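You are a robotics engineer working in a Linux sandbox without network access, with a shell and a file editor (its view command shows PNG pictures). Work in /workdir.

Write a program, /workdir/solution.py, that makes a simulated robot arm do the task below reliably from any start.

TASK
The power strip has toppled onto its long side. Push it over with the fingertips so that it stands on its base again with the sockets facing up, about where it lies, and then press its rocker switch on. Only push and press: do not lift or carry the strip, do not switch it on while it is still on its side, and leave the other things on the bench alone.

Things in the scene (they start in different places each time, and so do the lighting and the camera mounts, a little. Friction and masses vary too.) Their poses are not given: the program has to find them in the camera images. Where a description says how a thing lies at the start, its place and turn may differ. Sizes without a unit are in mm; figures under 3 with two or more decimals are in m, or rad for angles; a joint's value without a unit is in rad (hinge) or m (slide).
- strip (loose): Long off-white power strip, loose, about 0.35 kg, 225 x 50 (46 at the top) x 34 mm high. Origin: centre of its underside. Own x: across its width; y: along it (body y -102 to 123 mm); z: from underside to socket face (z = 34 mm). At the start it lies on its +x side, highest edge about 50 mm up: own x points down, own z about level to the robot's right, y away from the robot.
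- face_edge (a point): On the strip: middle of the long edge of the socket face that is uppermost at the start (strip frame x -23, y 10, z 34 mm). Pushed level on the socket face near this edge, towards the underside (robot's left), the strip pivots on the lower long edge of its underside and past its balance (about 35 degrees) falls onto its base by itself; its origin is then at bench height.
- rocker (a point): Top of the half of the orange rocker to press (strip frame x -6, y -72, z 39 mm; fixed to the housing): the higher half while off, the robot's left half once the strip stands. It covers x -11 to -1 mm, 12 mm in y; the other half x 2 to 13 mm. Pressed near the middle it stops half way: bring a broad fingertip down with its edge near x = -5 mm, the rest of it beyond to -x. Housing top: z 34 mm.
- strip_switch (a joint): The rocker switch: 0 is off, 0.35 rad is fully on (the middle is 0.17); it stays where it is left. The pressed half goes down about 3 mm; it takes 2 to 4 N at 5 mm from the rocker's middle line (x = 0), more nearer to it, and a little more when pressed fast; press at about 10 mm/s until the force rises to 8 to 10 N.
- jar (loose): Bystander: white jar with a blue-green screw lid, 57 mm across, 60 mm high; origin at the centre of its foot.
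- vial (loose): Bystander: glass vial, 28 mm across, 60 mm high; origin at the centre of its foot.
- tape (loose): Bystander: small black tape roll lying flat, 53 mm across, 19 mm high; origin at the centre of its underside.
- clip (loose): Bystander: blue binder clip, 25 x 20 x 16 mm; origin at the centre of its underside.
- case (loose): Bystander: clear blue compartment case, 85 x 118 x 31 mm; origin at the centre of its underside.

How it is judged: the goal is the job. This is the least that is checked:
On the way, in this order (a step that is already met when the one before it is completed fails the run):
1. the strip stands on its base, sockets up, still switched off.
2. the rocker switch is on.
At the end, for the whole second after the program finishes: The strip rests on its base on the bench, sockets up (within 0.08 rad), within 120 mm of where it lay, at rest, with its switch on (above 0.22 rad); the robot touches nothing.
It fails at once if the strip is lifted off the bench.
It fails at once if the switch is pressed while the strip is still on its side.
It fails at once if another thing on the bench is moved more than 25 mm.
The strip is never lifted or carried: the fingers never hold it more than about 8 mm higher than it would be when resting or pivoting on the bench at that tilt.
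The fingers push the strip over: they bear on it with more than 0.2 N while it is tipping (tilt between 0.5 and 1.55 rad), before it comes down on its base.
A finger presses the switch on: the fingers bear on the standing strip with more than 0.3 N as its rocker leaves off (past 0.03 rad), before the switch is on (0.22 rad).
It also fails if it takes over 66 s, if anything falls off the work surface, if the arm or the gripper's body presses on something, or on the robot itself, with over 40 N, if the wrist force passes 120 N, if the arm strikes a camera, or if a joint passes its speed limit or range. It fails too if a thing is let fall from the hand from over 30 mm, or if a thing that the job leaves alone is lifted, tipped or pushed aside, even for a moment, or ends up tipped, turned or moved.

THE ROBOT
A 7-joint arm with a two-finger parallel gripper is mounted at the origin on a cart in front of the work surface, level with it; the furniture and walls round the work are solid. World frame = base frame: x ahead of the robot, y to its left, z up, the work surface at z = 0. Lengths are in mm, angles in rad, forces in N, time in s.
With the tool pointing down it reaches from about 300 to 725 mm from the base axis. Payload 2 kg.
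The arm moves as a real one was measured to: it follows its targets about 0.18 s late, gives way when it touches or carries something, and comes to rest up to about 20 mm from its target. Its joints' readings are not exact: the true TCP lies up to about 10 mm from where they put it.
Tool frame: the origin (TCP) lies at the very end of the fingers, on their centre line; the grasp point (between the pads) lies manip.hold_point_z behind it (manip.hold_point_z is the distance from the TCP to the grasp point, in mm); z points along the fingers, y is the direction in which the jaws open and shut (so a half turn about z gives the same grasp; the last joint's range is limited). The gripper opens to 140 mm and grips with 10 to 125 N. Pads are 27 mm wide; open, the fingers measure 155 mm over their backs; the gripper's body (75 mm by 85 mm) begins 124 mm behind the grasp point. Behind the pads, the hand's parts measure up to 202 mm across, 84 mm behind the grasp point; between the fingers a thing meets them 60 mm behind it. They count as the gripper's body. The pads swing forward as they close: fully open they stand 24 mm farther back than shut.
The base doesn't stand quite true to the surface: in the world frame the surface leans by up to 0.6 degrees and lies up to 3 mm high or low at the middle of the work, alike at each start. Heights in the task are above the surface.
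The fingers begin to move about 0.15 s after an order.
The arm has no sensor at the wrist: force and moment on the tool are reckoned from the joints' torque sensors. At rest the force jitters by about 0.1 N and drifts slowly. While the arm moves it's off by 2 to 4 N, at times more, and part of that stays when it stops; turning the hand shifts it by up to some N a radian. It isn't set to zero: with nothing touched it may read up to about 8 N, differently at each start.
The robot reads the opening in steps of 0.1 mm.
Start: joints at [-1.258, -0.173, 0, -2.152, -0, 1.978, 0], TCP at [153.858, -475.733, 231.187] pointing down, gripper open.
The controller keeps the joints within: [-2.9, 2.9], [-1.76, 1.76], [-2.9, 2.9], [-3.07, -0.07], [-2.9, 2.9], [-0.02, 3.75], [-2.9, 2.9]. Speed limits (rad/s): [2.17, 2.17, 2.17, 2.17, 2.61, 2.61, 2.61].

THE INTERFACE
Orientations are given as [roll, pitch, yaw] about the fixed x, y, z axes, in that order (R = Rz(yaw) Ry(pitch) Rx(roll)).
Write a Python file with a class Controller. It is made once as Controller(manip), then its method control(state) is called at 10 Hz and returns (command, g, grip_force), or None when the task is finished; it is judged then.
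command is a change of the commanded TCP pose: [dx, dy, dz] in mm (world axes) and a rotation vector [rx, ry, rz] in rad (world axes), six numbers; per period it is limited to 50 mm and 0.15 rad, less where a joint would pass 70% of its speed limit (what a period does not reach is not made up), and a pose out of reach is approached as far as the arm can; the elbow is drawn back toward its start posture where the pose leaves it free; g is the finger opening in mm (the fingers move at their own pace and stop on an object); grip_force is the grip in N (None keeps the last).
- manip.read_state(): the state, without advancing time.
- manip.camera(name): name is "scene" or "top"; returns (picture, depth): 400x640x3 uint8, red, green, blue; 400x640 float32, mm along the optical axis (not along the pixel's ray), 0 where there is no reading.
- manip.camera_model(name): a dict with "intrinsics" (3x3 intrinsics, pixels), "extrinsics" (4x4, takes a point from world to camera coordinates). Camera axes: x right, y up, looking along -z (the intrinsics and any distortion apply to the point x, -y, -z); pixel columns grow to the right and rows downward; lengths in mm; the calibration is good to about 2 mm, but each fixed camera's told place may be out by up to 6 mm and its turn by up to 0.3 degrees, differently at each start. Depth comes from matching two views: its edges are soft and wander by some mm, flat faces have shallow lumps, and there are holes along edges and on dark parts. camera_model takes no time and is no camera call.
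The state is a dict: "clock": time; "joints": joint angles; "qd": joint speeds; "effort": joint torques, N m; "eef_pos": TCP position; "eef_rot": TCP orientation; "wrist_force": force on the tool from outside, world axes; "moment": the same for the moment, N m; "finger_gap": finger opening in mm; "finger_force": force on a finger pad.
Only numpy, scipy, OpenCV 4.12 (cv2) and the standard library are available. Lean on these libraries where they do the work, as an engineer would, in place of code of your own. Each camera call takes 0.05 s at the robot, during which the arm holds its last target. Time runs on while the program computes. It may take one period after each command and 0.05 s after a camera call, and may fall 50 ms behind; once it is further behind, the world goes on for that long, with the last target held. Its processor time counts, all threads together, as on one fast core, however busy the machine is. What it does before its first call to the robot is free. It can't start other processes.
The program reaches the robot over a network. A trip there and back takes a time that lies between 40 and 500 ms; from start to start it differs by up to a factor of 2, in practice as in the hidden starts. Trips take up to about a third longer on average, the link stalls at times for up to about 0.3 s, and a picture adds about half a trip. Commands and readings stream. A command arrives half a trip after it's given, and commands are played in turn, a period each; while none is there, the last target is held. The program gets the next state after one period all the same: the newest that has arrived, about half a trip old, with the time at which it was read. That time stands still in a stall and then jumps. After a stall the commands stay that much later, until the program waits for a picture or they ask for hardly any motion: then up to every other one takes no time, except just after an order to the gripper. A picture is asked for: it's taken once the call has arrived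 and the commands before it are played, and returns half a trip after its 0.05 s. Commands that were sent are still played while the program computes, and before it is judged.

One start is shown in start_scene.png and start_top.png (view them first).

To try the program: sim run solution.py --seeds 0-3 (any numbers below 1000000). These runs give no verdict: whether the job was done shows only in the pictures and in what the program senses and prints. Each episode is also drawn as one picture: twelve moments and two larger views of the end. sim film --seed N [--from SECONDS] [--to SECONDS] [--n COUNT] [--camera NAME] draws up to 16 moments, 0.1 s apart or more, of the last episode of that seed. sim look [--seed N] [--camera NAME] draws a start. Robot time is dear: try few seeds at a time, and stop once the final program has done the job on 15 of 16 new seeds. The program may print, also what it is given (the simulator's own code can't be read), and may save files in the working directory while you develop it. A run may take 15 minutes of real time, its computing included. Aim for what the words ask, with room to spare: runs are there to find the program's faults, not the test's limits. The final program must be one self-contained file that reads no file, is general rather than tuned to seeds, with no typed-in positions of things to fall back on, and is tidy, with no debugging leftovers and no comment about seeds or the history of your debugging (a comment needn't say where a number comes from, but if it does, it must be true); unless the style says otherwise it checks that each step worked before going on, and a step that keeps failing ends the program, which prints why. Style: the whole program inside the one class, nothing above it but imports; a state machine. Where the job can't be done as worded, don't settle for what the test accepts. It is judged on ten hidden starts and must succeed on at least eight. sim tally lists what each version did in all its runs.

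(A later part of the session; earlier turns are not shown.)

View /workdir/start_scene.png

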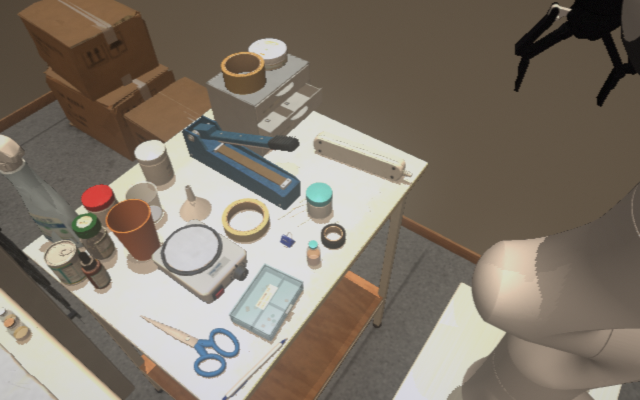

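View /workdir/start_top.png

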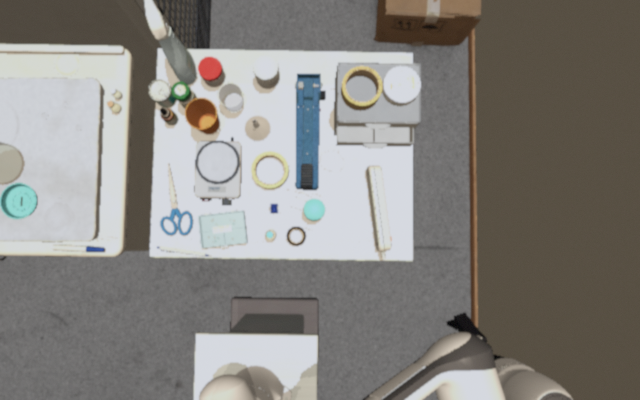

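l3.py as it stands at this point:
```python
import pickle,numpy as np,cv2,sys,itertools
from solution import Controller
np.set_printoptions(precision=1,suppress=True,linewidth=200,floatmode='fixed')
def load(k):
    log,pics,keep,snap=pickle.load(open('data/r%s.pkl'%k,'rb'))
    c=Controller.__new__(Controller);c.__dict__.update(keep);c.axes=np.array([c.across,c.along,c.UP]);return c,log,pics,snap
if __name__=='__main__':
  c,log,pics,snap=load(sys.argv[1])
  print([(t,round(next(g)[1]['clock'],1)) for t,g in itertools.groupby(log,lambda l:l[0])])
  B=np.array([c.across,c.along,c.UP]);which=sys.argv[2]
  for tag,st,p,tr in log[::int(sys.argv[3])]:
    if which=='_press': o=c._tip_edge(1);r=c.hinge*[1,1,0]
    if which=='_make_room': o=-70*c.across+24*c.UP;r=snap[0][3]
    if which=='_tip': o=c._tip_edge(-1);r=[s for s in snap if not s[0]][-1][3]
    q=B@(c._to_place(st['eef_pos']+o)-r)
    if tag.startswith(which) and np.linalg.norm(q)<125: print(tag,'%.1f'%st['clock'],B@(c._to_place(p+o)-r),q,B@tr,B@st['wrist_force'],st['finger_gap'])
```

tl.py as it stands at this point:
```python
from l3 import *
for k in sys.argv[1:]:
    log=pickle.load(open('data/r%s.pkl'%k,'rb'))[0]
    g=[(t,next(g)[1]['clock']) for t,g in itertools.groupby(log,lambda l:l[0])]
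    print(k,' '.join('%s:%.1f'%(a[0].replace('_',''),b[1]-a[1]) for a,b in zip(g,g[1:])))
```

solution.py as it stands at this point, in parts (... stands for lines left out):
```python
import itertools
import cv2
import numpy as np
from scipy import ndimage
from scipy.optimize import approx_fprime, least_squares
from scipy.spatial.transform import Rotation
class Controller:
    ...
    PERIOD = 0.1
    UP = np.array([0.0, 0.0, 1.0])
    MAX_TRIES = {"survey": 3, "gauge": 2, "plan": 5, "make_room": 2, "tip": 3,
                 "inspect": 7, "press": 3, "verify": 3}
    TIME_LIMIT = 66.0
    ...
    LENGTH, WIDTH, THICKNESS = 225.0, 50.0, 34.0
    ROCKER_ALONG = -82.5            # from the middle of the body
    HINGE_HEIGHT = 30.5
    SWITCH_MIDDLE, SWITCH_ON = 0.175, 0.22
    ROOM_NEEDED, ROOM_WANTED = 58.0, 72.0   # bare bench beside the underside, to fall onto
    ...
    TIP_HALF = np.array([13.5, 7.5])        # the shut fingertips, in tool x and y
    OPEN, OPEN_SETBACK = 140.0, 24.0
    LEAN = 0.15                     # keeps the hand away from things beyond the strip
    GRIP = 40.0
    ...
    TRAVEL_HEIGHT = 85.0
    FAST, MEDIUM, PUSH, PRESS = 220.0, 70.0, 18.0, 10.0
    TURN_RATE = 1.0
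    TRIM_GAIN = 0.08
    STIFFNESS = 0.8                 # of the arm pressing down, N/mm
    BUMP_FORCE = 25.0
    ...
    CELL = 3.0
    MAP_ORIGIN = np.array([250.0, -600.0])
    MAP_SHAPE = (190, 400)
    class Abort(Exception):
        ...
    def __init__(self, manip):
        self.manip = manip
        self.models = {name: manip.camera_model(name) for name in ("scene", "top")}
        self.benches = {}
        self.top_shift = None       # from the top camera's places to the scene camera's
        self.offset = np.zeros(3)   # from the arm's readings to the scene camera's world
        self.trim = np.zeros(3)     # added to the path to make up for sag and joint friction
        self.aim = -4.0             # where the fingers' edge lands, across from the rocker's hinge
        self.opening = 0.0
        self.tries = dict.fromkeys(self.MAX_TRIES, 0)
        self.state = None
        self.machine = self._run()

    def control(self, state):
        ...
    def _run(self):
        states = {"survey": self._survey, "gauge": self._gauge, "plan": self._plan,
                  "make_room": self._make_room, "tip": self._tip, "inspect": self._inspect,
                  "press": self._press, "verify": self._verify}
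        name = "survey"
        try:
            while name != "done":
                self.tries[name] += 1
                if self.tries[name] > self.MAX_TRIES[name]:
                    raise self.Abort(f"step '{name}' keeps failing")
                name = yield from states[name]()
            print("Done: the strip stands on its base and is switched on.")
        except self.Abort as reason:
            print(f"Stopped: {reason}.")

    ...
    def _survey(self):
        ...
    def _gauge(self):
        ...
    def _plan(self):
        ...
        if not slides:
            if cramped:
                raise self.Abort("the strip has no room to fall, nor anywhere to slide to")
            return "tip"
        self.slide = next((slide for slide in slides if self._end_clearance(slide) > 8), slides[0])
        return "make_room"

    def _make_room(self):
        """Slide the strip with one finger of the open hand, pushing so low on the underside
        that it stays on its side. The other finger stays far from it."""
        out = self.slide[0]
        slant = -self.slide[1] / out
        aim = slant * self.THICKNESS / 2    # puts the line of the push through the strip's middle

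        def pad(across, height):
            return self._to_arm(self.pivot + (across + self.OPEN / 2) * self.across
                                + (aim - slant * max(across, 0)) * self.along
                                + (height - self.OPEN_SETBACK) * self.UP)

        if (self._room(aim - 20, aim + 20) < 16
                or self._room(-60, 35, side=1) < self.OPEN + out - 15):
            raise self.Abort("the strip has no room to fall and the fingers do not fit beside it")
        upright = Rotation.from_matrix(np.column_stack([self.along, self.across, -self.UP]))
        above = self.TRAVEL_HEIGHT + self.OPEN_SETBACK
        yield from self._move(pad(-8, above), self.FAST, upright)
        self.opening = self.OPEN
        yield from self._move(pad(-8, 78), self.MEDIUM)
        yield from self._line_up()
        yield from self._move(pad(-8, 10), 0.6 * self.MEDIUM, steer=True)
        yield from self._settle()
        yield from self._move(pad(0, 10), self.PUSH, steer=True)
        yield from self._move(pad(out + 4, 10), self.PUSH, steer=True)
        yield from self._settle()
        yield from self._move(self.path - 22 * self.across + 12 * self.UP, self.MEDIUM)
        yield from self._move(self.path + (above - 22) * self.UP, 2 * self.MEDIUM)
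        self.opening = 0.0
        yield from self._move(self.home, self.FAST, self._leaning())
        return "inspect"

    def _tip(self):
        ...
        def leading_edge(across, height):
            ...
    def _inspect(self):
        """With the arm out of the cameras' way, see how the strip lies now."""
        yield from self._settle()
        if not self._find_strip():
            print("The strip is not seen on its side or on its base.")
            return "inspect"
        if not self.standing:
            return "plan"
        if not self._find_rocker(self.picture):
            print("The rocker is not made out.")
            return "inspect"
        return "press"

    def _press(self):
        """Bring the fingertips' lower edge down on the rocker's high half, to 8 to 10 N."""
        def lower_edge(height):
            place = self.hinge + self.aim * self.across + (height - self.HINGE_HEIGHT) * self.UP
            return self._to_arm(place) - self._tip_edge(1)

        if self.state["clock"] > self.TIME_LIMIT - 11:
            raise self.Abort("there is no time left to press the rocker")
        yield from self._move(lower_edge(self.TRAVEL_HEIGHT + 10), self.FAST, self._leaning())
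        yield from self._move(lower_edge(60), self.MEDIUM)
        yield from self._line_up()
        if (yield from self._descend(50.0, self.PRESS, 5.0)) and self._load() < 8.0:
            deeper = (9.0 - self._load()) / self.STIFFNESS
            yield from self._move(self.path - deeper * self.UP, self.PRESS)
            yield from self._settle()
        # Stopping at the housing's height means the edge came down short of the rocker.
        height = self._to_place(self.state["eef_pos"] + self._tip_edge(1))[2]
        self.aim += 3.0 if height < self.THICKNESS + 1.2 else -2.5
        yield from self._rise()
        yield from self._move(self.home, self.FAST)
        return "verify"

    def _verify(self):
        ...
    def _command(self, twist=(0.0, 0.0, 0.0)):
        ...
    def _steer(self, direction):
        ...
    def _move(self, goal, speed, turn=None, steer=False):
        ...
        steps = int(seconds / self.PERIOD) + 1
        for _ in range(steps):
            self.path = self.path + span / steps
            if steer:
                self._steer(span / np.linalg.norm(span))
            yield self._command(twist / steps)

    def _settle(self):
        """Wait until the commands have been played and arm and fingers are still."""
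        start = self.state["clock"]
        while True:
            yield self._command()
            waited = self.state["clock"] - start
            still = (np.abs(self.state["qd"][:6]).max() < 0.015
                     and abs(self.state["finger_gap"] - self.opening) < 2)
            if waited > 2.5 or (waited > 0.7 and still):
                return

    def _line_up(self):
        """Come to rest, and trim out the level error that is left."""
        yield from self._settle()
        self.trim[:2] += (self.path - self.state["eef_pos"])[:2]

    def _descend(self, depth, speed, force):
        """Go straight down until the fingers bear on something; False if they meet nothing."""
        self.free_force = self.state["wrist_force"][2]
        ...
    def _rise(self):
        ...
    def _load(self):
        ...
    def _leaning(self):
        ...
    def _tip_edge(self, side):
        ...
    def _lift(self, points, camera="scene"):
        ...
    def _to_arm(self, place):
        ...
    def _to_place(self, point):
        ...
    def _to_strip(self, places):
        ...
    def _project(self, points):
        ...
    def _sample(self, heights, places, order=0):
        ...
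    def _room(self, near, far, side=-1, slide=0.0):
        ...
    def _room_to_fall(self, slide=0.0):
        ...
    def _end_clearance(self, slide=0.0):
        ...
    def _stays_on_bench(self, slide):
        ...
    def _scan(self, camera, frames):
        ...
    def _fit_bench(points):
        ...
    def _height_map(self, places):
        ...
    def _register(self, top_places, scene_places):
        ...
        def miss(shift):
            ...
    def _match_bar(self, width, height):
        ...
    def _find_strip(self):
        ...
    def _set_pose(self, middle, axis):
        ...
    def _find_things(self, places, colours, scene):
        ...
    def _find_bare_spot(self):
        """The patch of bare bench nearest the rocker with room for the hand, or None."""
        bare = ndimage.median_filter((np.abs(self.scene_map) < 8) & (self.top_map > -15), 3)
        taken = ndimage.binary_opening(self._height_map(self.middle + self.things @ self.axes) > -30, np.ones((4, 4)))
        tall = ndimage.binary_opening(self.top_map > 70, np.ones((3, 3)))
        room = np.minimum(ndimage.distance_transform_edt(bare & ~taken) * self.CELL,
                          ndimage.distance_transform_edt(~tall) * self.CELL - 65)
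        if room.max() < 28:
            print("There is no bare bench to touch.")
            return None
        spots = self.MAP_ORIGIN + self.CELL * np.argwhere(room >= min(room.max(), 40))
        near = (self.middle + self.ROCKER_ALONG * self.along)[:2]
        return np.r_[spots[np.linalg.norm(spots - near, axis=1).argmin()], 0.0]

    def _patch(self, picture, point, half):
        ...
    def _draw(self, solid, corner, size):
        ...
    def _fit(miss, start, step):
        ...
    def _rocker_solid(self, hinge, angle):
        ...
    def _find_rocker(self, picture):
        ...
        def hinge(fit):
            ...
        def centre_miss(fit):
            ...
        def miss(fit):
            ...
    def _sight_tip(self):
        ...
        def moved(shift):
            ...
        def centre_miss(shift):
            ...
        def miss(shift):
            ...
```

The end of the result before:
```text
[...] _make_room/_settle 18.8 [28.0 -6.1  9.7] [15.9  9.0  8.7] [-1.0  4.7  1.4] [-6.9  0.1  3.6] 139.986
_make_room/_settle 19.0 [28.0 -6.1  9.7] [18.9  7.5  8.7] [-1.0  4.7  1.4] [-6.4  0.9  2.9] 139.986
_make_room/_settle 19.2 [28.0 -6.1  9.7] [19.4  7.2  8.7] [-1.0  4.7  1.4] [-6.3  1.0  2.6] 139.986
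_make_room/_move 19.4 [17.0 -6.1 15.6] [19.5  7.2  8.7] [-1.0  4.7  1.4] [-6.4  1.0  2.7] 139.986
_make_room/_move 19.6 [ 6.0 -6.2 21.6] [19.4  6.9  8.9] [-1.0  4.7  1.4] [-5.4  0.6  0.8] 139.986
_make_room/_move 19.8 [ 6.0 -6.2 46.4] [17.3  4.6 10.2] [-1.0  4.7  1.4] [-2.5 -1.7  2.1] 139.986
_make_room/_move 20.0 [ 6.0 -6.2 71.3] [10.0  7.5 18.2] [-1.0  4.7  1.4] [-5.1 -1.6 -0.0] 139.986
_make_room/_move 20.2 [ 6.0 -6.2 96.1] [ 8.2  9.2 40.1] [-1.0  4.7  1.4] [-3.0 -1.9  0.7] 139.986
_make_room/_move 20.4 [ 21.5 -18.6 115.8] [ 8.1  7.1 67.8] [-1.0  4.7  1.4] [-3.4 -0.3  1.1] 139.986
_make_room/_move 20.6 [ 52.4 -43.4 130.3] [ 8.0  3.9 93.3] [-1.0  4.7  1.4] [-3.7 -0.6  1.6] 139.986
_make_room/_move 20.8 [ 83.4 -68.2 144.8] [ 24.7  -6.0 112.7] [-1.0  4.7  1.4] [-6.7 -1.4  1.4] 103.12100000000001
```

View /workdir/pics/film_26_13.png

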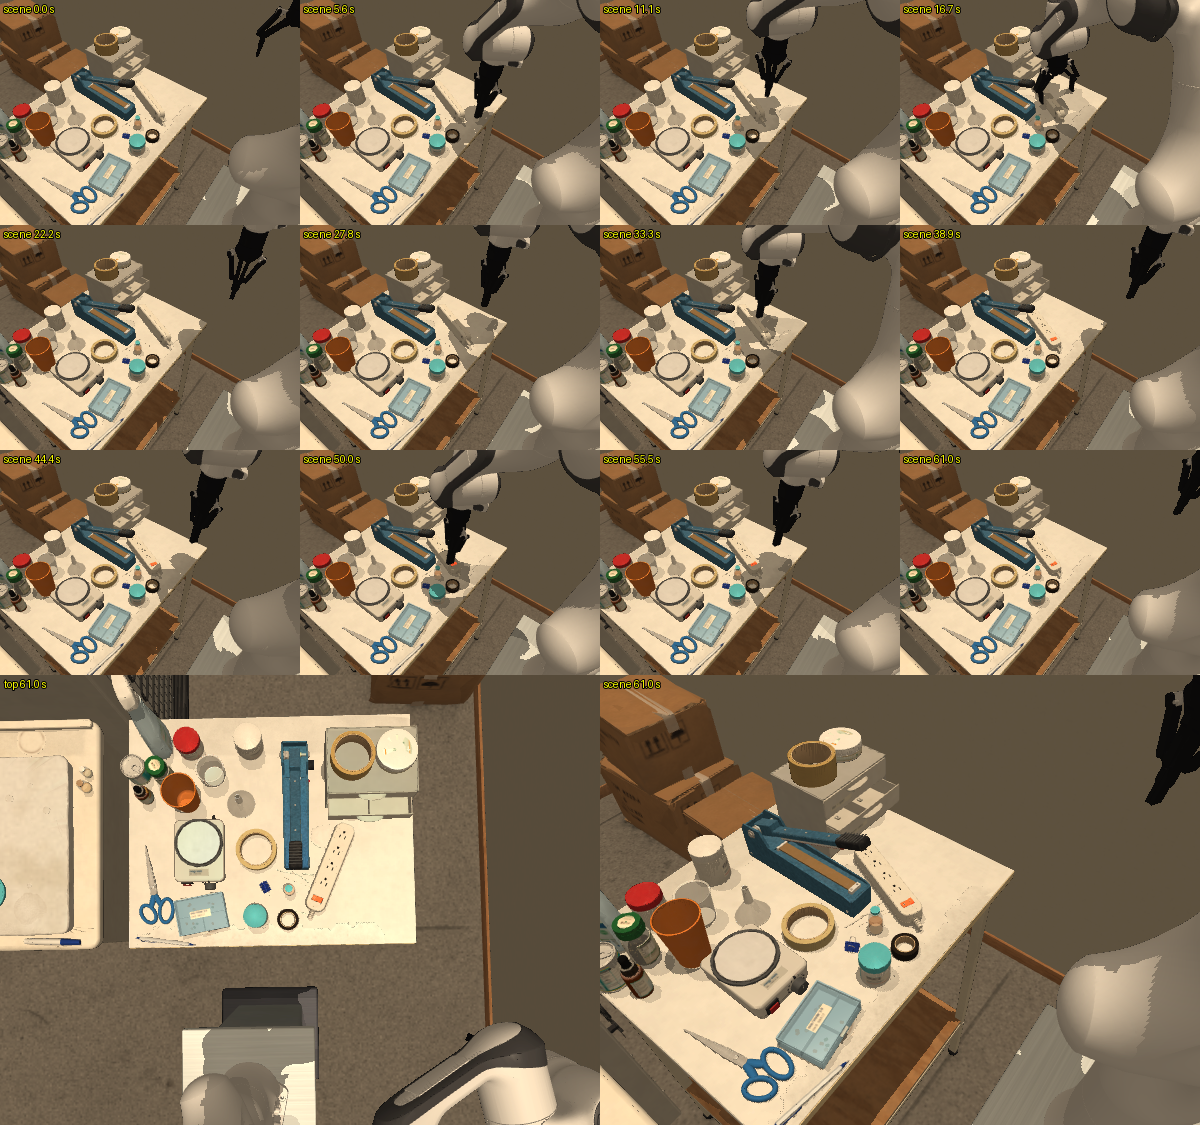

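```bash
cd /workdir; cat > ct.py <<'E'
from l3 import *
for k in sys.argv[1:]:
    c,log,pics,snap=load(k);al=snap[0][2];ac=np.cross(al,c.UP)
    L=[l for l in log if l[0].startswith('_make_room')]
    if not L: continue
    q=np.array([np.r_[(c._to_place(l[1]['eef_pos'])-snap[0][3])@ac-70,c._to_place(l[1]['eef_pos'])[2]+24,l[1]['wrist_force']@ac] for l in L])
    low=q[(q[:,1]<50)];i=np.argmax(low[:,1]<13);f0=np.median(low[i:i+4,2]);j=i+np.argmax(low[i:,2]<f0-2)
    print(k,'entry %.1f..%.1f contact %.1f z %.1f F %.1f minz %.1f'%(low[:i,0].min(),low[:i,0].max(),low[j,0],low[j,1],f0-low[j:,2].min(),low[:,1].min()))
E
python3 ct.py 30508 26876 27321 29771 27482
python3 - <<'E'
s=open('solution.py').read()
def rep(a,b):
    global s
    assert a in s,a
    s=s.replace(a,b)
def between(a,b,new):
    global s
    i=s.index(a);j=s.index(b,i);s=s[:i]+new+s[j:]
between('    def _settle(self):','    def _line_up','''    def _settle(self):
        """Wait until the commands have been played and the TCP and the fingers are still."""
        start = self.state["clock"]
        mark = self.state
        while True:
            yield self._command()
            now = self.state["clock"]
            if np.linalg.norm(self.state["eef_pos"] - mark["eef_pos"]) > 0.8:
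                mark = self.state
            still = now - mark["clock"] > 0.15 and abs(self.state["finger_gap"] - self.opening) < 2
            if now - start > 2.5 or (now - start > 0.65 and still):
                return

''')
between("        aim = slant * self.THICKNESS / 2","        self.opening = 0.0\n        yield",'''        aim = slant * self.THICKNESS / 2    # puts the line of the push through the strip's middle
        gap = self._room(aim - 20, aim + 20)
        if gap < 16 or self._room(-60, 35, side=1) < self.OPEN + out - 15:
            raise self.Abort("the strip has no room to fall and the fingers do not fit beside it")

        def pad(across, along, height):
            middle = np.array([across + self.OPEN / 2, along, height - self.OPEN_SETBACK])
            return self._to_arm(self.pivot + middle @ self.axes)

        entry = -np.clip(gap / 2 - 2, 8, 14)
        above = self.TRAVEL_HEIGHT + self.OPEN_SETBACK
        upright = Rotation.from_matrix(np.column_stack([self.along, self.across, -self.UP]))
        yield from self._move(pad(entry, aim, above), self.FAST, upright)
        self.opening = self.OPEN
        yield from self._move(pad(entry, aim, 78), self.MEDIUM)
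        yield from self._line_up()
        yield from self._move(pad(entry, aim, 10), 0.6 * self.MEDIUM, steer=True)
        yield from self._settle()
        # The path leads by a few mm, as joint friction holds the arm back when it turns a corner.
        aim -= slant * 14
        yield from self._move(pad(0, aim, 10), 1.5 * self.PUSH)
        yield from self._move(pad(out + 5, aim - slant * out, 10), self.PUSH, steer=True)
        yield from self._settle()
        yield from self._move(self.path - 22 * self.across + 12 * self.UP, self.MEDIUM)
        yield from self._move(self.path + (above - 22) * self.UP, 2 * self.MEDIUM)
''')
open('solution.py','w').write(s)
E
python3 mkdev.py; sim run dev.py --seeds 4; sim run dev.py --seeds 19;  sim run dev.py --seeds 23; sim run dev.py --seeds 15
```

```text
30508 entry -7.1..-6.5 contact -3.0 z 10.9 F 4.7 minz 9.2
26876 entry -7.4..-6.0 contact -2.0 z 9.5 F 5.3 minz 9.2
27321 entry -7.5..-7.3 contact 4.2 z 8.8 F 3.2 minz 8.8
29771 entry -8.0..-6.6 contact -4.0 z 9.7 F 3.3 minz 8.5
27482 entry -7.2..-6.5 contact -4.4 z 9.3 F 4.7 minz 8.9
seed 4: ran (47.7 s, 0.73 s of it while the program computed)
  peaks (forces smoothed over 0.04 s; joint_speed as a share of its limit): {'wrist_N': 10.24, 'joint_speed': 0.37}
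  printed:
    strip t=0.1 False [ 519.  -329.8    0. ] -0.215 pivot -15.6 room 136 end -14 
    strip t=21.0 False [ 503.3 -352.8    0. ] -0.200 pivot -16.2 room 147 end 8 moved 25.6 -10.9
    strip t=33.8 True [ 510.4 -306.1    0. ] -0.204 pivot 30.9  moved -47.1 -2.5
    rocker True [ 436.2 -289.8   30.5] angle 0.06 rel [ -1. -76.]
    pressed 7.9 N  across -6.0 along 1.6 z 35.6
    rocker True [ 436.  -290.7   30.5] angle 0.31 rel [ -0.1 -76. ]
    Done: the strip stands on its base and is switched on.
    key 29071 spot [ 454. -255.    0.] offset [-6.1  6.9 -0.3] slide [ 22.  -13.2   0. ] [1, 1, 2, 1, 1, 2, 1, 1]
seed 4 drawn, picture: /workdir/pics/film_28_4.png
1 run
seed 19: ran (47.85 s, 0.72 s of it while the program computed)
  peaks (forces smoothed over 0.04 s; joint_speed as a share of its limit): {'wrist_N': 9.77, 'joint_speed': 0.36}
  printed:
    strip t=0.1 False [ 516.4 -281.3    0. ] -0.792 pivot -18.6 room 47 end 7 
    strip t=20.4 False [ 495.7 -295.2    0. ] -0.804 pivot -19.9 room 68 end 32 moved 24.6 -4.3
    strip t=33.3 True [ 533.1 -265.     0. ] -0.788 pivot 27.9  moved -47.8 4.9
    rocker True [ 477.1 -204.9   30.5] angle -0.00 rel [ -2.8 -82. ]
    pressed 7.4 N  across -5.3 along 1.2 z 36.6
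    rocker True [ 476.5 -205.5   30.5] angle 0.34 rel [ -1.9 -82.1]
    Done: the strip stands on its base and is switched on.
    key 27468 spot [ 403. -246.    0.] offset [-7.8  7.9 -3.5] slide [26.  0.  0.] [1, 1, 2, 1, 1, 2, 1, 1]
seed 19 drawn, picture: /workdir/pics/film_29_19.png
1 run
seed 23: ran (46.64 s, 0.73 s of it while the program computed)
  peaks (forces smoothed over 0.04 s; joint_speed as a share of its limit): {'wrist_N': 8.73, 'joint_speed': 0.35}
  printed:
    strip t=0.1 False [ 444.6 -247.7    0. ] -0.706 pivot -23.6 room 40 end 93 
    strip t=20.1 False [ 425.8 -268.4    0. ] -0.707 pivot -20.5 room 68 end inf moved 27.9 -0.8
    strip t=32.5 True [ 457.6 -235.8    0. ] -0.716 pivot 25.0  moved -45.5 2.6
    rocker True [ 399.7 -179.3   30.5] angle -0.00 rel [ -4.6 -80.7]
    pressed 8.1 N  across -6.3 along 1.5 z 36.0
    rocker True [ 399.2 -179.7   30.5] angle 0.32 rel [ -4.  -80.9]
    Done: the strip stands on its base and is switched on.
    key 26805 spot [ 382. -282.    0.] offset [-9.3  9.8 -0.4] slide [32.  0.  0.] [1, 1, 2, 1, 1, 2, 1, 1]
seed 23 drawn, picture: /workdir/pics/film_30_23.png
1 run
seed 15: ran (33.09 s, 0.52 s of it while the program computed)
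  peaks (forces smoothed over 0.04 s; joint_speed as a share of its limit): {'wrist_N': 9.39, 'joint_speed': 0.41}
  printed:
    strip t=0.1 False [ 450.4 -287.2    0. ] -0.905 pivot -19.8 room 68 end inf 
    strip t=18.0 True [ 488.5 -261.     0. ] -0.896 pivot 26.3  moved -46.1 3.3
    rocker True [ 439.2 -194.2   30.5] angle -0.02 rel [ -3.3 -82.9]
    pressed 8.3 N  across -6.0 along 1.1 z 36.0
    rocker True [ 438.2 -194.8   30.5] angle 0.36 rel [ -2.1 -83.1]
    Done: the strip stands on its base and is switched on.
    key 26655 spot [ 382. -306.    0.] offset [-7.9  6.7 -6. ] slide None [1, 1, 1, 0, 1, 1, 1, 1]
seed 15 drawn, picture: /workdir/pics/film_31_15.png
1 run
```

```bash
cd /workdir; python3 - <<'E'
import pickle,cv2,numpy as np
T=[]
for k in '26876 27321 29771 27482 29495 29071 27468 26805 26655 30508'.split():
    pics=pickle.load(open('data/r%s.pkl'%k,'rb'))[1];sp=[p[3][0] for p in pics if p[0]=='scene']
    a,b=[cv2.cvtColor(p[80:320,220:450],cv2.COLOR_RGB2GRAY) for p in (sp[0],sp[-1])]
    T.append(cv2.resize(np.dstack([a,a,b]),None,fx=1.6,fy=1.6,interpolation=cv2.INTER_CUBIC))
cv2.imwrite('a.png',np.vstack([np.hstack(T[:5]),np.hstack(T[5:])]))
s=open('solution.py').read()
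def rep(a,b):
    global s
    assert a in s,a
    s=s.replace(a,b)
rep("np.clip(gap / 2 - 2, 8, 14)","np.clip(gap / 2, 10, 15)")
rep("room.max() < 28","room.max() < 36");rep("min(room.max(), 40)","min(room.max(), 45)")
rep("self.TIME_LIMIT - 11","self.TIME_LIMIT - 13")
rep('''        if (yield from self._descend(50.0, self.PRESS, 5.0)) and self._load() < 8.0:
            deeper = (9.0 - self._load()) / self.STIFFNESS
            yield from self._move(self.path - deeper * self.UP, self.PRESS)
            yield from self._settle()
''','''        touched = yield from self._descend(50.0, self.PRESS, 5.0)
        for _ in range(2):
            if touched and self._load() < 8.0:
                deeper = (9.0 - self._load()) / self.STIFFNESS
                yield from self._move(self.path - deeper * self.UP, self.PRESS)
                yield from self._settle()
''')
rep('''            print("Done: the strip stands on its base and is switched on.")''','''            print(f"Done: the strip stands on its base; its switch reads {self.switch:.2f} rad.")''')
rep('''        if not self.standing:
            return "plan"''','''        if not self.standing:
            return "plan"''')
import re
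s=re.sub(r'        self.dbg = .*\n','',s)
open('solution.py','w').write(s)
E
cat solution.py; awk 'length>100' solution.py
```

View /workdir/a.png

```text
import itertools

import cv2
import numpy as np
from scipy import ndimage
from scipy.optimize import approx_fprime, least_squares
from scipy.spatial.transform import Rotation


class Controller:
    """Tips a toppled power strip back onto its base and presses its rocker on.

    A state machine: each state is a generator that yields one command a period and returns
    the name of the next state.

        survey -> gauge -> plan -> make_room or tip -> inspect
        inspect -> plan (strip on its side) or press (strip on its base)
        press -> verify -> done, or press again

    A "place" is (x, y, height above the bench) as the scene camera sees it; one touch of the
    bench in that camera's view ties the arm to such places. "Along" is the strip's length,
    away from the robot; "across" points to the robot's right, where the sockets face at first.
    Lengths are in mm, angles in rad, forces in N, times in s.
    """

    PERIOD = 0.1
    UP = np.array([0.0, 0.0, 1.0])
    MAX_TRIES = {"survey": 3, "gauge": 2, "plan": 5, "make_room": 2, "tip": 3,
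                 "inspect": 7, "press": 3, "verify": 3}
    TIME_LIMIT = 66.0

    # The strip.
    LENGTH, WIDTH, THICKNESS = 225.0, 50.0, 34.0
    ROCKER_ALONG = -82.5            # from the middle of the body
    HINGE_HEIGHT = 30.5
    SWITCH_MIDDLE, SWITCH_ON = 0.175, 0.22
    ROOM_NEEDED, ROOM_WANTED = 58.0, 72.0   # bare bench beside the underside, to fall onto

    # The hand.
    TIP_HALF = np.array([13.5, 7.5])        # the shut fingertips, in tool x and y
    OPEN, OPEN_SETBACK = 140.0, 24.0
    LEAN = 0.15                     # keeps the hand away from things beyond the strip
    GRIP = 40.0

    # Motion.
    TRAVEL_HEIGHT = 85.0
    FAST, MEDIUM, PUSH, PRESS = 220.0, 70.0, 18.0, 10.0
    TURN_RATE = 1.0
    TRIM_GAIN = 0.08
    STIFFNESS = 0.8                 # of the arm pressing down, N/mm
    BUMP_FORCE = 25.0

    # Height maps cover the space ahead of the arm.
    CELL = 3.0
    MAP_ORIGIN = np.array([250.0, -600.0])
    MAP_SHAPE = (190, 400)

    class Abort(Exception):
        """The job cannot go on."""

    def __init__(self, manip):
        self.manip = manip
        self.models = {name: manip.camera_model(name) for name in ("scene", "top")}
        self.benches = {}
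        self.top_shift = None       # from the top camera's places to the scene camera's
        self.offset = np.zeros(3)   # from the arm's readings to the scene camera's world
        self.trim = np.zeros(3)     # added to the path to make up for sag and joint friction
        self.aim = -4.0             # where the fingers' edge lands, across from the rocker's hinge
        self.opening = 0.0
        self.tries = dict.fromkeys(self.MAX_TRIES, 0)
        self.state = None
        self.machine = self._run()

    def control(self, state):
        if self.state is None:
            self.home = np.array(state["eef_pos"], float)
            self.path, self.sent = self.home.copy(), self.home.copy()
            self.sent_turn = Rotation.from_euler("xyz", state["eef_rot"])
            self.idle_force = np.array(state["wrist_force"], float)
        self.state = state
        command = next(self.machine, None)
        return None if command is None else (command, self.opening, self.GRIP)

    def _run(self):
        states = {"survey": self._survey, "gauge": self._gauge, "plan": self._plan,
                  "make_room": self._make_room, "tip": self._tip, "inspect": self._inspect,
                  "press": self._press, "verify": self._verify}
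        name = "survey"
        try:
            while name != "done":
                self.tries[name] += 1
                if self.tries[name] > self.MAX_TRIES[name]:
                    raise self.Abort(f"step '{name}' keeps failing")
                name = yield from states[name]()
            print(f"Done: the strip stands on its base; its switch reads {self.switch:.2f} rad.")
        except self.Abort as reason:
            print(f"Stopped: {reason}.")

    # ---------------------------------------------------------------- states

    def _survey(self):
        """Find the strip, and a bare patch of bench near it."""
        yield self._command()
        if not self._find_strip() or self.standing:
            print("No strip is seen lying on its side.")
            return "survey"
        self.spot = self._find_bare_spot()
        return "survey" if self.spot is None else "gauge"

    def _gauge(self):
        """Touch the bench and look at the fingertips to tie the arm to the camera."""
        yield from self._move(self._to_arm(self.spot + self.TRAVEL_HEIGHT * self.UP),
                              self.FAST, turn=self._leaning())
        yield from self._move(self._to_arm(self.spot + 26 * self.UP), self.MEDIUM)
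        yield from self._settle()
        touched = yield from self._descend(60.0, 1.5 * self.PRESS, 4.5)
        offset = self._sight_tip() if touched else None
        yield from self._rise()
        if offset is None:
            print("The fingertips were not found on the bench.")
            return "gauge"
        self.offset = offset
        return "plan"

    def _plan(self):
        """Tip the strip if it can fall freely; if not, choose a slide that frees it."""
        yield self._command()
        cramped = self._room_to_fall() < self.ROOM_NEEDED
        may_catch = self._end_clearance() < 0 and not self.tries["make_room"]
        if not cramped and not may_catch:
            return "tip"
        slides = [np.array([out, -slant * out, 0.0]) for out in range(18, 62, 2) for slant in (0, 0.6)]
        slides = [slide for slide in slides
                  if self._room_to_fall(slide) >= self.ROOM_WANTED and self._stays_on_bench(slide)]
        slides.sort(key=lambda slide: np.abs(slide).sum())      # short and straight ones first
        if not slides:
            if cramped:
                raise self.Abort("the strip has no room to fall, nor anywhere to slide to")
            return "tip"
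        self.slide = next((slide for slide in slides if self._end_clearance(slide) > 8), slides[0])
        return "make_room"

    def _make_room(self):
        """Slide the strip with one finger of the open hand, pushing so low on the underside
        that it stays on its side. The other finger stays far from it."""
        out = self.slide[0]
        slant = -self.slide[1] / out
        aim = slant * self.THICKNESS / 2    # puts the line of the push through the strip's middle
        gap = self._room(aim - 20, aim + 20)
        if gap < 16 or self._room(-60, 35, side=1) < self.OPEN + out - 15:
            raise self.Abort("the strip has no room to fall and the fingers do not fit beside it")

        def pad(across, along, height):
            middle = np.array([across + self.OPEN / 2, along, height - self.OPEN_SETBACK])
            return self._to_arm(self.pivot + middle @ self.axes)

        entry = -np.clip(gap / 2, 10, 15)
        above = self.TRAVEL_HEIGHT + self.OPEN_SETBACK
        upright = Rotation.from_matrix(np.column_stack([self.along, self.across, -self.UP]))
        yield from self._move(pad(entry, aim, above), self.FAST, upright)
        self.opening = self.OPEN
        yield from self._move(pad(entry, aim, 78), self.MEDIUM)
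        yield from self._line_up()
        yield from self._move(pad(entry, aim, 10), 0.6 * self.MEDIUM, steer=True)
        yield from self._settle()
        # The path leads by a few mm, as joint friction holds the arm back when it turns a corner.
        aim -= slant * 14
        yield from self._move(pad(0, aim, 10), 1.5 * self.PUSH)
        yield from self._move(pad(out + 5, aim - slant * out, 10), self.PUSH, steer=True)
        yield from self._settle()
        yield from self._move(self.path - 22 * self.across + 12 * self.UP, self.MEDIUM)
        yield from self._move(self.path + (above - 22) * self.UP, 2 * self.MEDIUM)
        self.opening = 0.0
        yield from self._move(self.home, self.FAST, self._leaning())
        return "inspect"

    def _tip(self):
        """Push high on the socket face, rising with it as it pivots so that it does not skid."""
        def leading_edge(across, height):
            place = self.pivot + across * self.across + height * self.UP
            return self._to_arm(place) - self._tip_edge(-1)

        if self._room(-25, 25, side=1) < 70:
            raise self.Abort("there is no room for the fingers in front of the sockets")
        start = self.THICKNESS + 28
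        yield from self._move(leading_edge(start, self.TRAVEL_HEIGHT), self.FAST, self._leaning())
        yield from self._move(leading_edge(start, 30), self.MEDIUM)
        yield from self._line_up()
        yield from self._move(leading_edge(8, 52), self.PUSH, steer=True)
        yield from self._move(leading_edge(-28, 54), 1.3 * self.PUSH)
        yield from self._settle()
        yield from self._move(leading_edge(self.THICKNESS, self.TRAVEL_HEIGHT), 2 * self.MEDIUM)
        yield from self._move(self.home, self.FAST)
        return "inspect"

    def _inspect(self):
        """With the arm out of the cameras' way, see how the strip lies now."""
        yield from self._settle()
        if not self._find_strip():
            print("The strip is not seen on its side or on its base.")
            return "inspect"
        if not self.standing:
            return "plan"
        if not self._find_rocker(self.picture):
            print("The rocker is not made out.")
            return "inspect"
        return "press"

    def _press(self):
        """Bring the fingertips' lower edge down on the rocker's high half, to 8 to 10 N."""
        def lower_edge(height):
            place = self.hinge + self.aim * self.across + (height - self.HINGE_HEIGHT) * self.UP
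            return self._to_arm(place) - self._tip_edge(1)

        if self.state["clock"] > self.TIME_LIMIT - 13:
            raise self.Abort("there is no time left to press the rocker")
        yield from self._move(lower_edge(self.TRAVEL_HEIGHT + 10), self.FAST, self._leaning())
        yield from self._move(lower_edge(60), self.MEDIUM)
        yield from self._line_up()
        touched = yield from self._descend(50.0, self.PRESS, 5.0)
        for _ in range(2):
            if touched and self._load() < 8.0:
                deeper = (9.0 - self._load()) / self.STIFFNESS
                yield from self._move(self.path - deeper * self.UP, self.PRESS)
                yield from self._settle()
        # Stopping at the housing's height means the edge came down short of the rocker.
        height = self._to_place(self.state["eef_pos"] + self._tip_edge(1))[2]
        self.aim += 3.0 if height < self.THICKNESS + 1.2 else -2.5
        yield from self._rise()
        yield from self._move(self.home, self.FAST)
        return "verify"

    def _verify(self):
        """Read the rocker's tilt from a picture."""
        yield from self._settle()
        if not self._find_rocker(self.manip.camera("scene")[0]):
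            print("The rocker is not where it was.")
            return "inspect"
        if self.switch < self.SWITCH_ON:
            print("The switch is not on yet.")
            return "press"
        return "done"

    # ---------------------------------------------------------------- motion

    def _command(self, twist=(0.0, 0.0, 0.0)):
        """The change that takes the commanded pose to the path plus trim."""
        if np.linalg.norm(self.state["wrist_force"] - self.idle_force) > self.BUMP_FORCE:
            raise self.Abort("the hand has run into something")
        shift = self.path + self.trim - self.sent
        self.sent = self.sent + shift
        self.sent_turn = Rotation.from_rotvec(twist) * self.sent_turn
        return np.r_[shift, twist]

    def _steer(self, direction):
        """Trim out the arm's error across a straight path."""
        error = self.path - self.state["eef_pos"]
        self.trim += self.TRIM_GAIN * (error - (error @ direction) * direction)

    def _move(self, goal, speed, turn=None, steer=False):
        span = goal - self.path
        twist = np.zeros(3) if turn is None else (turn * self.sent_turn.inv()).as_rotvec()
        seconds = max(np.linalg.norm(span) / speed, np.linalg.norm(twist) / self.TURN_RATE)
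        steps = int(seconds / self.PERIOD) + 1
        for _ in range(steps):
            self.path = self.path + span / steps
            if steer:
                self._steer(span / np.linalg.norm(span))
            yield self._command(twist / steps)

    def _settle(self):
        """Wait until the commands have been played and the TCP and the fingers are still."""
        start = self.state["clock"]
        mark = self.state
        while True:
            yield self._command()
            now = self.state["clock"]
            if np.linalg.norm(self.state["eef_pos"] - mark["eef_pos"]) > 0.8:
                mark = self.state
            still = now - mark["clock"] > 0.15 and abs(self.state["finger_gap"] - self.opening) < 2
            if now - start > 2.5 or (now - start > 0.65 and still):
                return

    def _line_up(self):
        """Come to rest, and trim out the level error that is left."""
        yield from self._settle()
        self.trim[:2] += (self.path - self.state["eef_pos"])[:2]

    def _descend(self, depth, speed, force):
        """Go straight down until the fingers bear on something; False if they meet nothing."""
        self.free_force = self.state["wrist_force"][2]
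        for _ in range(int(depth / (speed * self.PERIOD))):
            if self._load() > force:
                break
            self.path = self.path - speed * self.PERIOD * self.UP
            self._steer(self.UP)
            yield self._command()
        yield from self._settle()
        return self._load() > force

    def _rise(self):
        goal = self._to_place(self.path)
        goal[2] = self.TRAVEL_HEIGHT
        yield from self._move(self._to_arm(goal), 1.5 * self.MEDIUM)

    def _load(self):
        return self.state["wrist_force"][2] - self.free_force

    # ---------------------------------------------------------------- geometry

    def _leaning(self):
        """The hand's turn with the jaws along the strip and the wrist leaning across it."""
        down = Rotation.from_matrix(np.column_stack([self.across, -self.along, -self.UP]))
        return Rotation.from_rotvec(self.LEAN * self.along) * down

    def _tip_edge(self, side):
        """From the TCP to the leaning tip's lower (1) or leading (-1) edge."""
        return self._leaning().apply([side * self.TIP_HALF[0], 0.0, 0.0])

    def _lift(self, points, camera="scene"):
        """The bench's own z under the points, as an upward vector."""
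        bench = self.benches[camera]
        return (points[..., :2] @ bench[:2] + bench[2])[..., None] * self.UP

    def _to_arm(self, place):
        return place + self._lift(place) - self.offset

    def _to_place(self, point):
        return point + self.offset - self._lift(point + self.offset)
< truncated lines 330-345 >
...(heights, cells.T, order=order, mode="nearest")

    def _room(self, near, far, side=-1, slide=0.0):
        """The free width beside a stretch of the lying strip's underside (-1) or face (1)."""
        across, along, _ = (self.things - slide).T
        gaps = np.sort(side * across[(along > near) & (along < far) & (side * across > 0)])
        return gaps[3] - self.THICKNESS / 2 if len(gaps) > 3 else np.inf    # skips stray points

    def _room_to_fall(self, slide=0.0):
        """The room for the body, or for the cord's stub, which lands less far out."""
        end = self.LENGTH / 2
        return min(self._room(-end - 8, end + 5, slide=slide),
                   self._room(-end - 30, -end, slide=slide) + 18)

    def _end_clearance(self, slide=0.0):
        """From the strip's far end to any overhang above where its top edge rises as it tips."""
        across, along, _ = (self.overhangs - slide).T
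        ahead = along[(across > -self.WIDTH) & (across < self.THICKNESS / 2) & (along > 0)]
        return ahead.min(initial=np.inf) - self.LENGTH / 2

    def _stays_on_bench(self, slide):
        """Whether the middle part of the strip would still lie well inside the bench's edge."""
        flank = slide + np.array([[self.THICKNESS / 2 + 5, -35, 0], [self.THICKNESS / 2 + 5, 35, 0]])
        return bool((self._sample(self.top_map, self.middle + flank @ self.axes) > -15).all())

    # ---------------------------------------------------------------- perception

    def _scan(self, camera, frames):
        """A picture, and the places and colours that it shows, averaged over some frames."""
        pictures, depths = zip(*(self.manip.camera(camera) for _ in range(frames)))
        picture = np.mean(pictures, axis=0)
        depth = np.sum(depths, axis=0) / np.maximum(np.count_nonzero(depths, axis=0), 1)
        depth = cv2.medianBlur(depth.astype(np.float32), 3)
        model = self.models[camera]
        rows, cols = np.nonzero(depth)
        rays = np.c_[cols, rows, np.ones(len(rows))] @ np.linalg.inv(model["intrinsics"]).T
        local = rays * depth[rows, cols, None] * [1, -1, -1]
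        points = (local - model["extrinsics"][:3, 3]) @ model["extrinsics"][:3, :3]
        near = (points[:, 0] > self.MAP_ORIGIN[0]) & (points[:, 2] > -30) & (points[:, 2] < 300)
        points, colours = points[near], picture[rows[near], cols[near]]
        if camera not in self.benches:
            self.benches[camera] = self._fit_bench(points[np.hypot(*points.T[:2]) < 750])
        return picture, points - self._lift(points, camera), colours

    @staticmethod
    def _fit_bench(points):
        """Coefficients of the plane z = a x + b y + c."""
        low = points[points[:, 2] < 25][::5]
        design = np.c_[low[:, :2], np.ones(len(low))]
        plane = np.array([0.0, 0.0, np.median(low[:, 2])])
        for band in (12, 8, 6, 6):
            near = np.abs(low[:, 2] - design @ plane) < band
            plane = np.linalg.lstsq(design[near], low[near, 2], rcond=None)[0]
        return plane

    def _height_map(self, places):
        """The greatest height in each cell; far below the bench where nothing is seen."""
        unseen = -50.0
        cells = np.rint((places[:, :2] - self.MAP_ORIGIN) / self.CELL).astype(int)
        inside = ((cells >= 0) & (cells < self.MAP_SHAPE)).all(axis=1)
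        heights = np.full(self.MAP_SHAPE, unseen)
        np.maximum.at(heights, tuple(cells[inside].T), places[inside, 2])
        return np.where(heights == unseen, ndimage.maximum_filter(heights, 3), heights)

    def _register(self, top_places, scene_places):
        """The level shift that best lays the top camera's heights over the scene camera's."""
        heights = ndimage.gaussian_filter(self._height_map(top_places).clip(-10), 0.7)
        raised = scene_places[(scene_places[:, 2] > 10) & (np.hypot(*scene_places.T[:2]) < 750)][::3]

        def miss(shift):
            return self._sample(heights, raised[:, :2] - shift, order=1) - raised[:, 2]

        return np.r_[least_squares(miss, np.zeros(2), loss="cauchy", f_scale=4, x_scale=5).x, 0.0]

    def _match_bar(self, width, height):
        """Score, middle and heading of the best strip-long bar of this section in the top view."""
        level = (np.abs(self.top_map - height) < 8).astype(np.float32)
        x, y = np.mgrid[-45:46, -45:46] * self.CELL
        best = (-1.0, None, None)
        for heading in np.arange(-1.4, 1.41, 0.08):
            beyond = np.maximum(np.abs(x * np.cos(heading) + y * np.sin(heading)) - self.LENGTH / 2,
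                                np.abs(y * np.cos(heading) - x * np.sin(heading)) - width / 2)
            core, rim = beyond < -3, (beyond > 5) & (beyond < 15)
            score = cv2.filter2D(level, -1, core / core.sum() - rim / rim.sum(),
                                 borderType=cv2.BORDER_CONSTANT)
            if score.max() > best[0]:
                cell = np.unravel_index(score.argmax(), score.shape)
                best = (score.max(), self.MAP_ORIGIN + self.CELL * np.array(cell), heading)
        return best

    def _find_strip(self):
        """Look with both cameras and update the strip's pose; False if it is not made out."""
        _, top, colours = self._scan("top", 2)
        self.picture, scene, _ = self._scan("scene", 1)
        if self.top_shift is None:
            self.top_shift = self._register(top, scene)
        top += self.top_shift
        self.top_map, self.scene_map = self._height_map(top), self._height_map(scene)

        sections = [(self.THICKNESS, self.WIDTH - 2), (self.WIDTH, self.THICKNESS)]
        matches = [self._match_bar(*section) for section in sections]
        self.standing = bool(matches[1][0] > matches[0][0])
        score, middle, heading = matches[self.standing]
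        width, height = sections[self.standing]
        if score < 0.6:
            return False
        face = top[np.abs(top[:, 2] - height) < 8]
        self._set_pose(middle, [np.cos(heading), np.sin(heading)])
        for _ in range(2):
            within = np.abs(self._to_strip(face)[:, :2]) < [width / 2 + 6, self.LENGTH / 2 + 6]
            inside = face[within.all(axis=1), :2]
            self._set_pose(inside.mean(axis=0), np.linalg.eigh(np.cov(inside.T))[1][:, 1])
        if self.standing:
            return True

        self._find_things(top, colours, scene)
        local = self._to_strip(scene)
        underside = local[(np.abs(local - [-width / 2, 0, 26]) < [14, 70, 10]).all(axis=1), 0]
        if len(underside) < 50:
            return False
        self.pivot = self.middle + (np.median(underside) - 1) * self.across
        return True

    def _set_pose(self, middle, axis):
        self.middle = np.r_[middle, 0.0]
        self.along = np.r_[axis, 0.0] * np.sign(axis[0])
        self.across = np.cross(self.along, self.UP)
        self.axes = np.array([self.across, self.along, self.UP])

    def _find_things(self, places, colours, scene):
        """Sort what is near the strip, in its own axes, into things on the bench and overhangs.

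        A thing is raised, or bluer than the bench, as the clip hardly shows in depth. A high one,
        like an open drawer, overhangs where bench is seen under it or only the far end gets there.
        """
        local = self._to_strip(places)
        tint = colours / np.median(colours[np.abs(places[:, 2]) < 5], axis=0)
        blue = (tint[:, 2] > 1.2 * tint[:, 0]) & (tint[:, 0] < 0.7) & (places[:, 2] < 20)
        high = self._sample(ndimage.maximum_filter(self.top_map, 11), places) > 80
        bench_seen = self._sample(self._height_map(scene[scene[:, 2] < 8]), places) > -15
        hangs = high & (bench_seen | (local[:, 1] > self.LENGTH / 2 - 25))
        # The strip's blurred outline, with its stub, and wide enough for it to lie tilted.
        own = (local[:, :2] > [-29, -150]).all(axis=1) & (local[:, :2] < [50, 130]).all(axis=1)
        other = ~own & (np.hypot(local[:, 0], local[:, 1]) < 300)
        self.things = local[other & (((places[:, 2] > 9) & ~hangs) | blue)]
        self.overhangs = local[hangs & (places[:, 2] > 70)]

    def _find_bare_spot(self):
        """The patch of bare bench nearest the rocker with room for the hand, or None."""
        bare = ndimage.median_filter((np.abs(self.scene_map) < 8) & (self.top_map > -15), 3)
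        taken = ndimage.binary_opening(self._height_map(self.middle + self.things @ self.axes) > -30, np.ones((4, 4)))
        tall = ndimage.binary_opening(self.top_map > 70, np.ones((3, 3)))
        room = np.minimum(ndimage.distance_transform_edt(bare & ~taken) * self.CELL,
                          ndimage.distance_transform_edt(~tall) * self.CELL - 65)
        if room.max() < 36:
            print("There is no bare bench to touch.")
            return None
        spots = self.MAP_ORIGIN + self.CELL * np.argwhere(room >= min(room.max(), 45))
        near = (self.middle + self.ROCKER_ALONG * self.along)[:2]
        return np.r_[spots[np.linalg.norm(spots - near, axis=1).argmin()], 0.0]

    def _patch(self, picture, point, half):
        """The corner pixel, and the linear light, of a square of a scene picture round a point."""
        left, top = corner = np.rint(self._project(point)).astype(int) - half
        return corner, (picture[top:top + 2 * half, left:left + 2 * half] / 255.0) ** 2.2

    def _draw(self, solid, corner, size):
        """How much of each pixel of a patch a convex solid would cover."""
        zoom = 8
        canvas = np.zeros((size * zoom, size * zoom), np.uint8)
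        pixels = np.rint(16 * ((self._project(solid) - corner + 0.5) * zoom - 0.5))
        cv2.fillConvexPoly(canvas, cv2.convexHull(pixels.astype(np.int32)), 255, cv2.LINE_AA, 4)
        canvas = cv2.GaussianBlur(canvas.astype(np.float32) / 255, None, 0.5 * zoom)
        return cv2.resize(canvas, (size, size), interpolation=cv2.INTER_AREA)

    @staticmethod
    def _fit(miss, start, step):
        """Robust least squares with finite steps big enough for drawn outlines."""
        return least_squares(miss, start, jac=lambda x: approx_fprime(x, miss, step),
                             loss="soft_l1", f_scale=0.2, x_scale=step, max_nfev=15)

    def _rocker_solid(self, hinge, angle):
        """The corners of the part of the rocker that stands proud of the housing."""
        corners = np.array(list(itertools.product((-12, 12), (-6, 6), (3.5, 7.0))))
        corners = Rotation.from_rotvec([0, self.SWITCH_MIDDLE - angle, 0]).apply(corners)
        places = hinge + corners @ self.axes
        places[::2, 2] = self.THICKNESS
        return places + self._lift(places)

    def _find_rocker(self, picture):
        """Fit the rocker to the orange patch in a scene picture; False if it is not made out."""
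        guess = self.middle + self.ROCKER_ALONG * self.along + self.HINGE_HEIGHT * self.UP
        corner, light = self._patch(picture, guess + self._lift(guess), 16)
        bright = light[..., 1] >= np.percentile(light[..., 1], 60)
        light = light / np.median(light[bright], axis=0)
        orange = light[..., 0] - light[..., 1]
        peak = np.percentile(orange, 98.5)
        labels, _ = ndimage.label(orange > 0.55 * peak)
        blob = labels == labels.flat[orange.argmax()]
        if peak < 0.2 or not 25 < blob.sum() < 200:
            return False
        near = ndimage.binary_dilation(blob, iterations=2)
        behind = orange[tuple(ndimage.distance_transform_edt(near, return_indices=True)[1])]
        cover = np.clip((orange - behind) / np.maximum(np.median(orange[blob]) - behind, 0.1), 0, 1)

        def hinge(fit):
            return guess + fit[0] * self.across + fit[1] * self.along

        def centre_miss(fit):
            top = hinge(fit) + 6 * self.UP
            return self._project(top + self._lift(top)) - corner - ndimage.center_of_mass(blob)[::-1]

        def miss(fit):
            return (self._draw(self._rocker_solid(hinge(fit), fit[2]), corner, len(blob)) - cover)[near]

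        start = np.r_[least_squares(centre_miss, np.zeros(2)).x, self.SWITCH_MIDDLE]
        best = self._fit(miss, start, np.array([0.3, 0.3, 0.03]))
        self.hinge, self.switch = hinge(best.x), best.x[2]
        return np.sqrt(np.mean(best.fun ** 2)) < 0.25

    def _sight_tip(self):
        """The arm-to-camera offset that puts the fingertips, resting on the bench, on their
        black outline in a scene picture; None if they are not made out."""
        picture, _ = self.manip.camera("scene")
        tcp = self.state["eef_pos"] + self.offset
        box = np.array(list(itertools.product((-1, 1), (-1, 1), (0, -60)))) * np.r_[self.TIP_HALF, 1]
        box = tcp + Rotation.from_euler("xyz", self.state["eef_rot"]).apply(box)
        box -= (box - self._lift(box))[:, 2].min() * self.UP

        half, window = 24, 9
        corner, light = self._patch(picture, box[::2].mean(axis=0), half)
        light = light.mean(axis=2)
        black = np.percentile(light, 3)
        finger = light < black + 0.04 * np.percentile(light, 90)
        rim = ndimage.binary_dilation(finger, iterations=3)
        behind = light[tuple(ndimage.distance_transform_edt(rim, return_indices=True)[1])]
        cover = np.clip((behind - light) / (behind - black), 0, 1)

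        template = self._draw(box, corner + half - window, 2 * window)
        match = cv2.matchTemplate(finger.astype(np.float32), template, cv2.TM_SQDIFF)
        left, top = cv2.minMaxLoc(match)[2]
        cut = np.s_[top:top + 2 * window, left:left + 2 * window]
        corner = corner + [left, top]
        seen = self._project(box[::2]).mean(axis=0) + np.array([left, top]) + window - half

        def moved(shift):
            return box + np.r_[shift, shift @ self.benches["scene"][:2]]

        def centre_miss(shift):
            return self._project(moved(shift)[::2]).mean(axis=0) - seen

        def miss(shift):
            return (self._draw(moved(shift), corner, 2 * window) - cover[cut])[rim[cut]]

        if finger[cut].sum() < 50:
            return None
        best = self._fit(miss, least_squares(centre_miss, np.zeros(2)).x, np.array([0.3, 0.3]))
        if np.sqrt(np.mean(best.fun ** 2)) > 0.25:
            return None
        return moved(best.x)[::2].mean(axis=0) - self.state["eef_pos"]
        slides = [np.array([out, -slant * out, 0.0]) for out in range(18, 62, 2) for slant in (0, 0.6)]
        flank = slide + np.array([[self.THICKNESS / 2 + 5, -35, 0], [self.THICKNESS / 2 + 5, 35, 0]])
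        raised = scene_places[(scene_places[:, 2] > 10) & (np.hypot(*scene_places.T[:2]) < 750)][::3]
        taken = ndimage.binary_opening(self._height_map(self.middle + self.things @ self.axes) > -30, np.ones((4, 4)))
            return self._project(top + self._lift(top)) - corner - ndimage.center_of_mass(blob)[::-1]
            return (self._draw(self._rocker_solid(hinge(fit), fit[2]), corner, len(blob)) - cover)[near]
        box = np.array(list(itertools.product((-1, 1), (-1, 1), (0, -60)))) * np.r_[self.TIP_HALF, 1]
```

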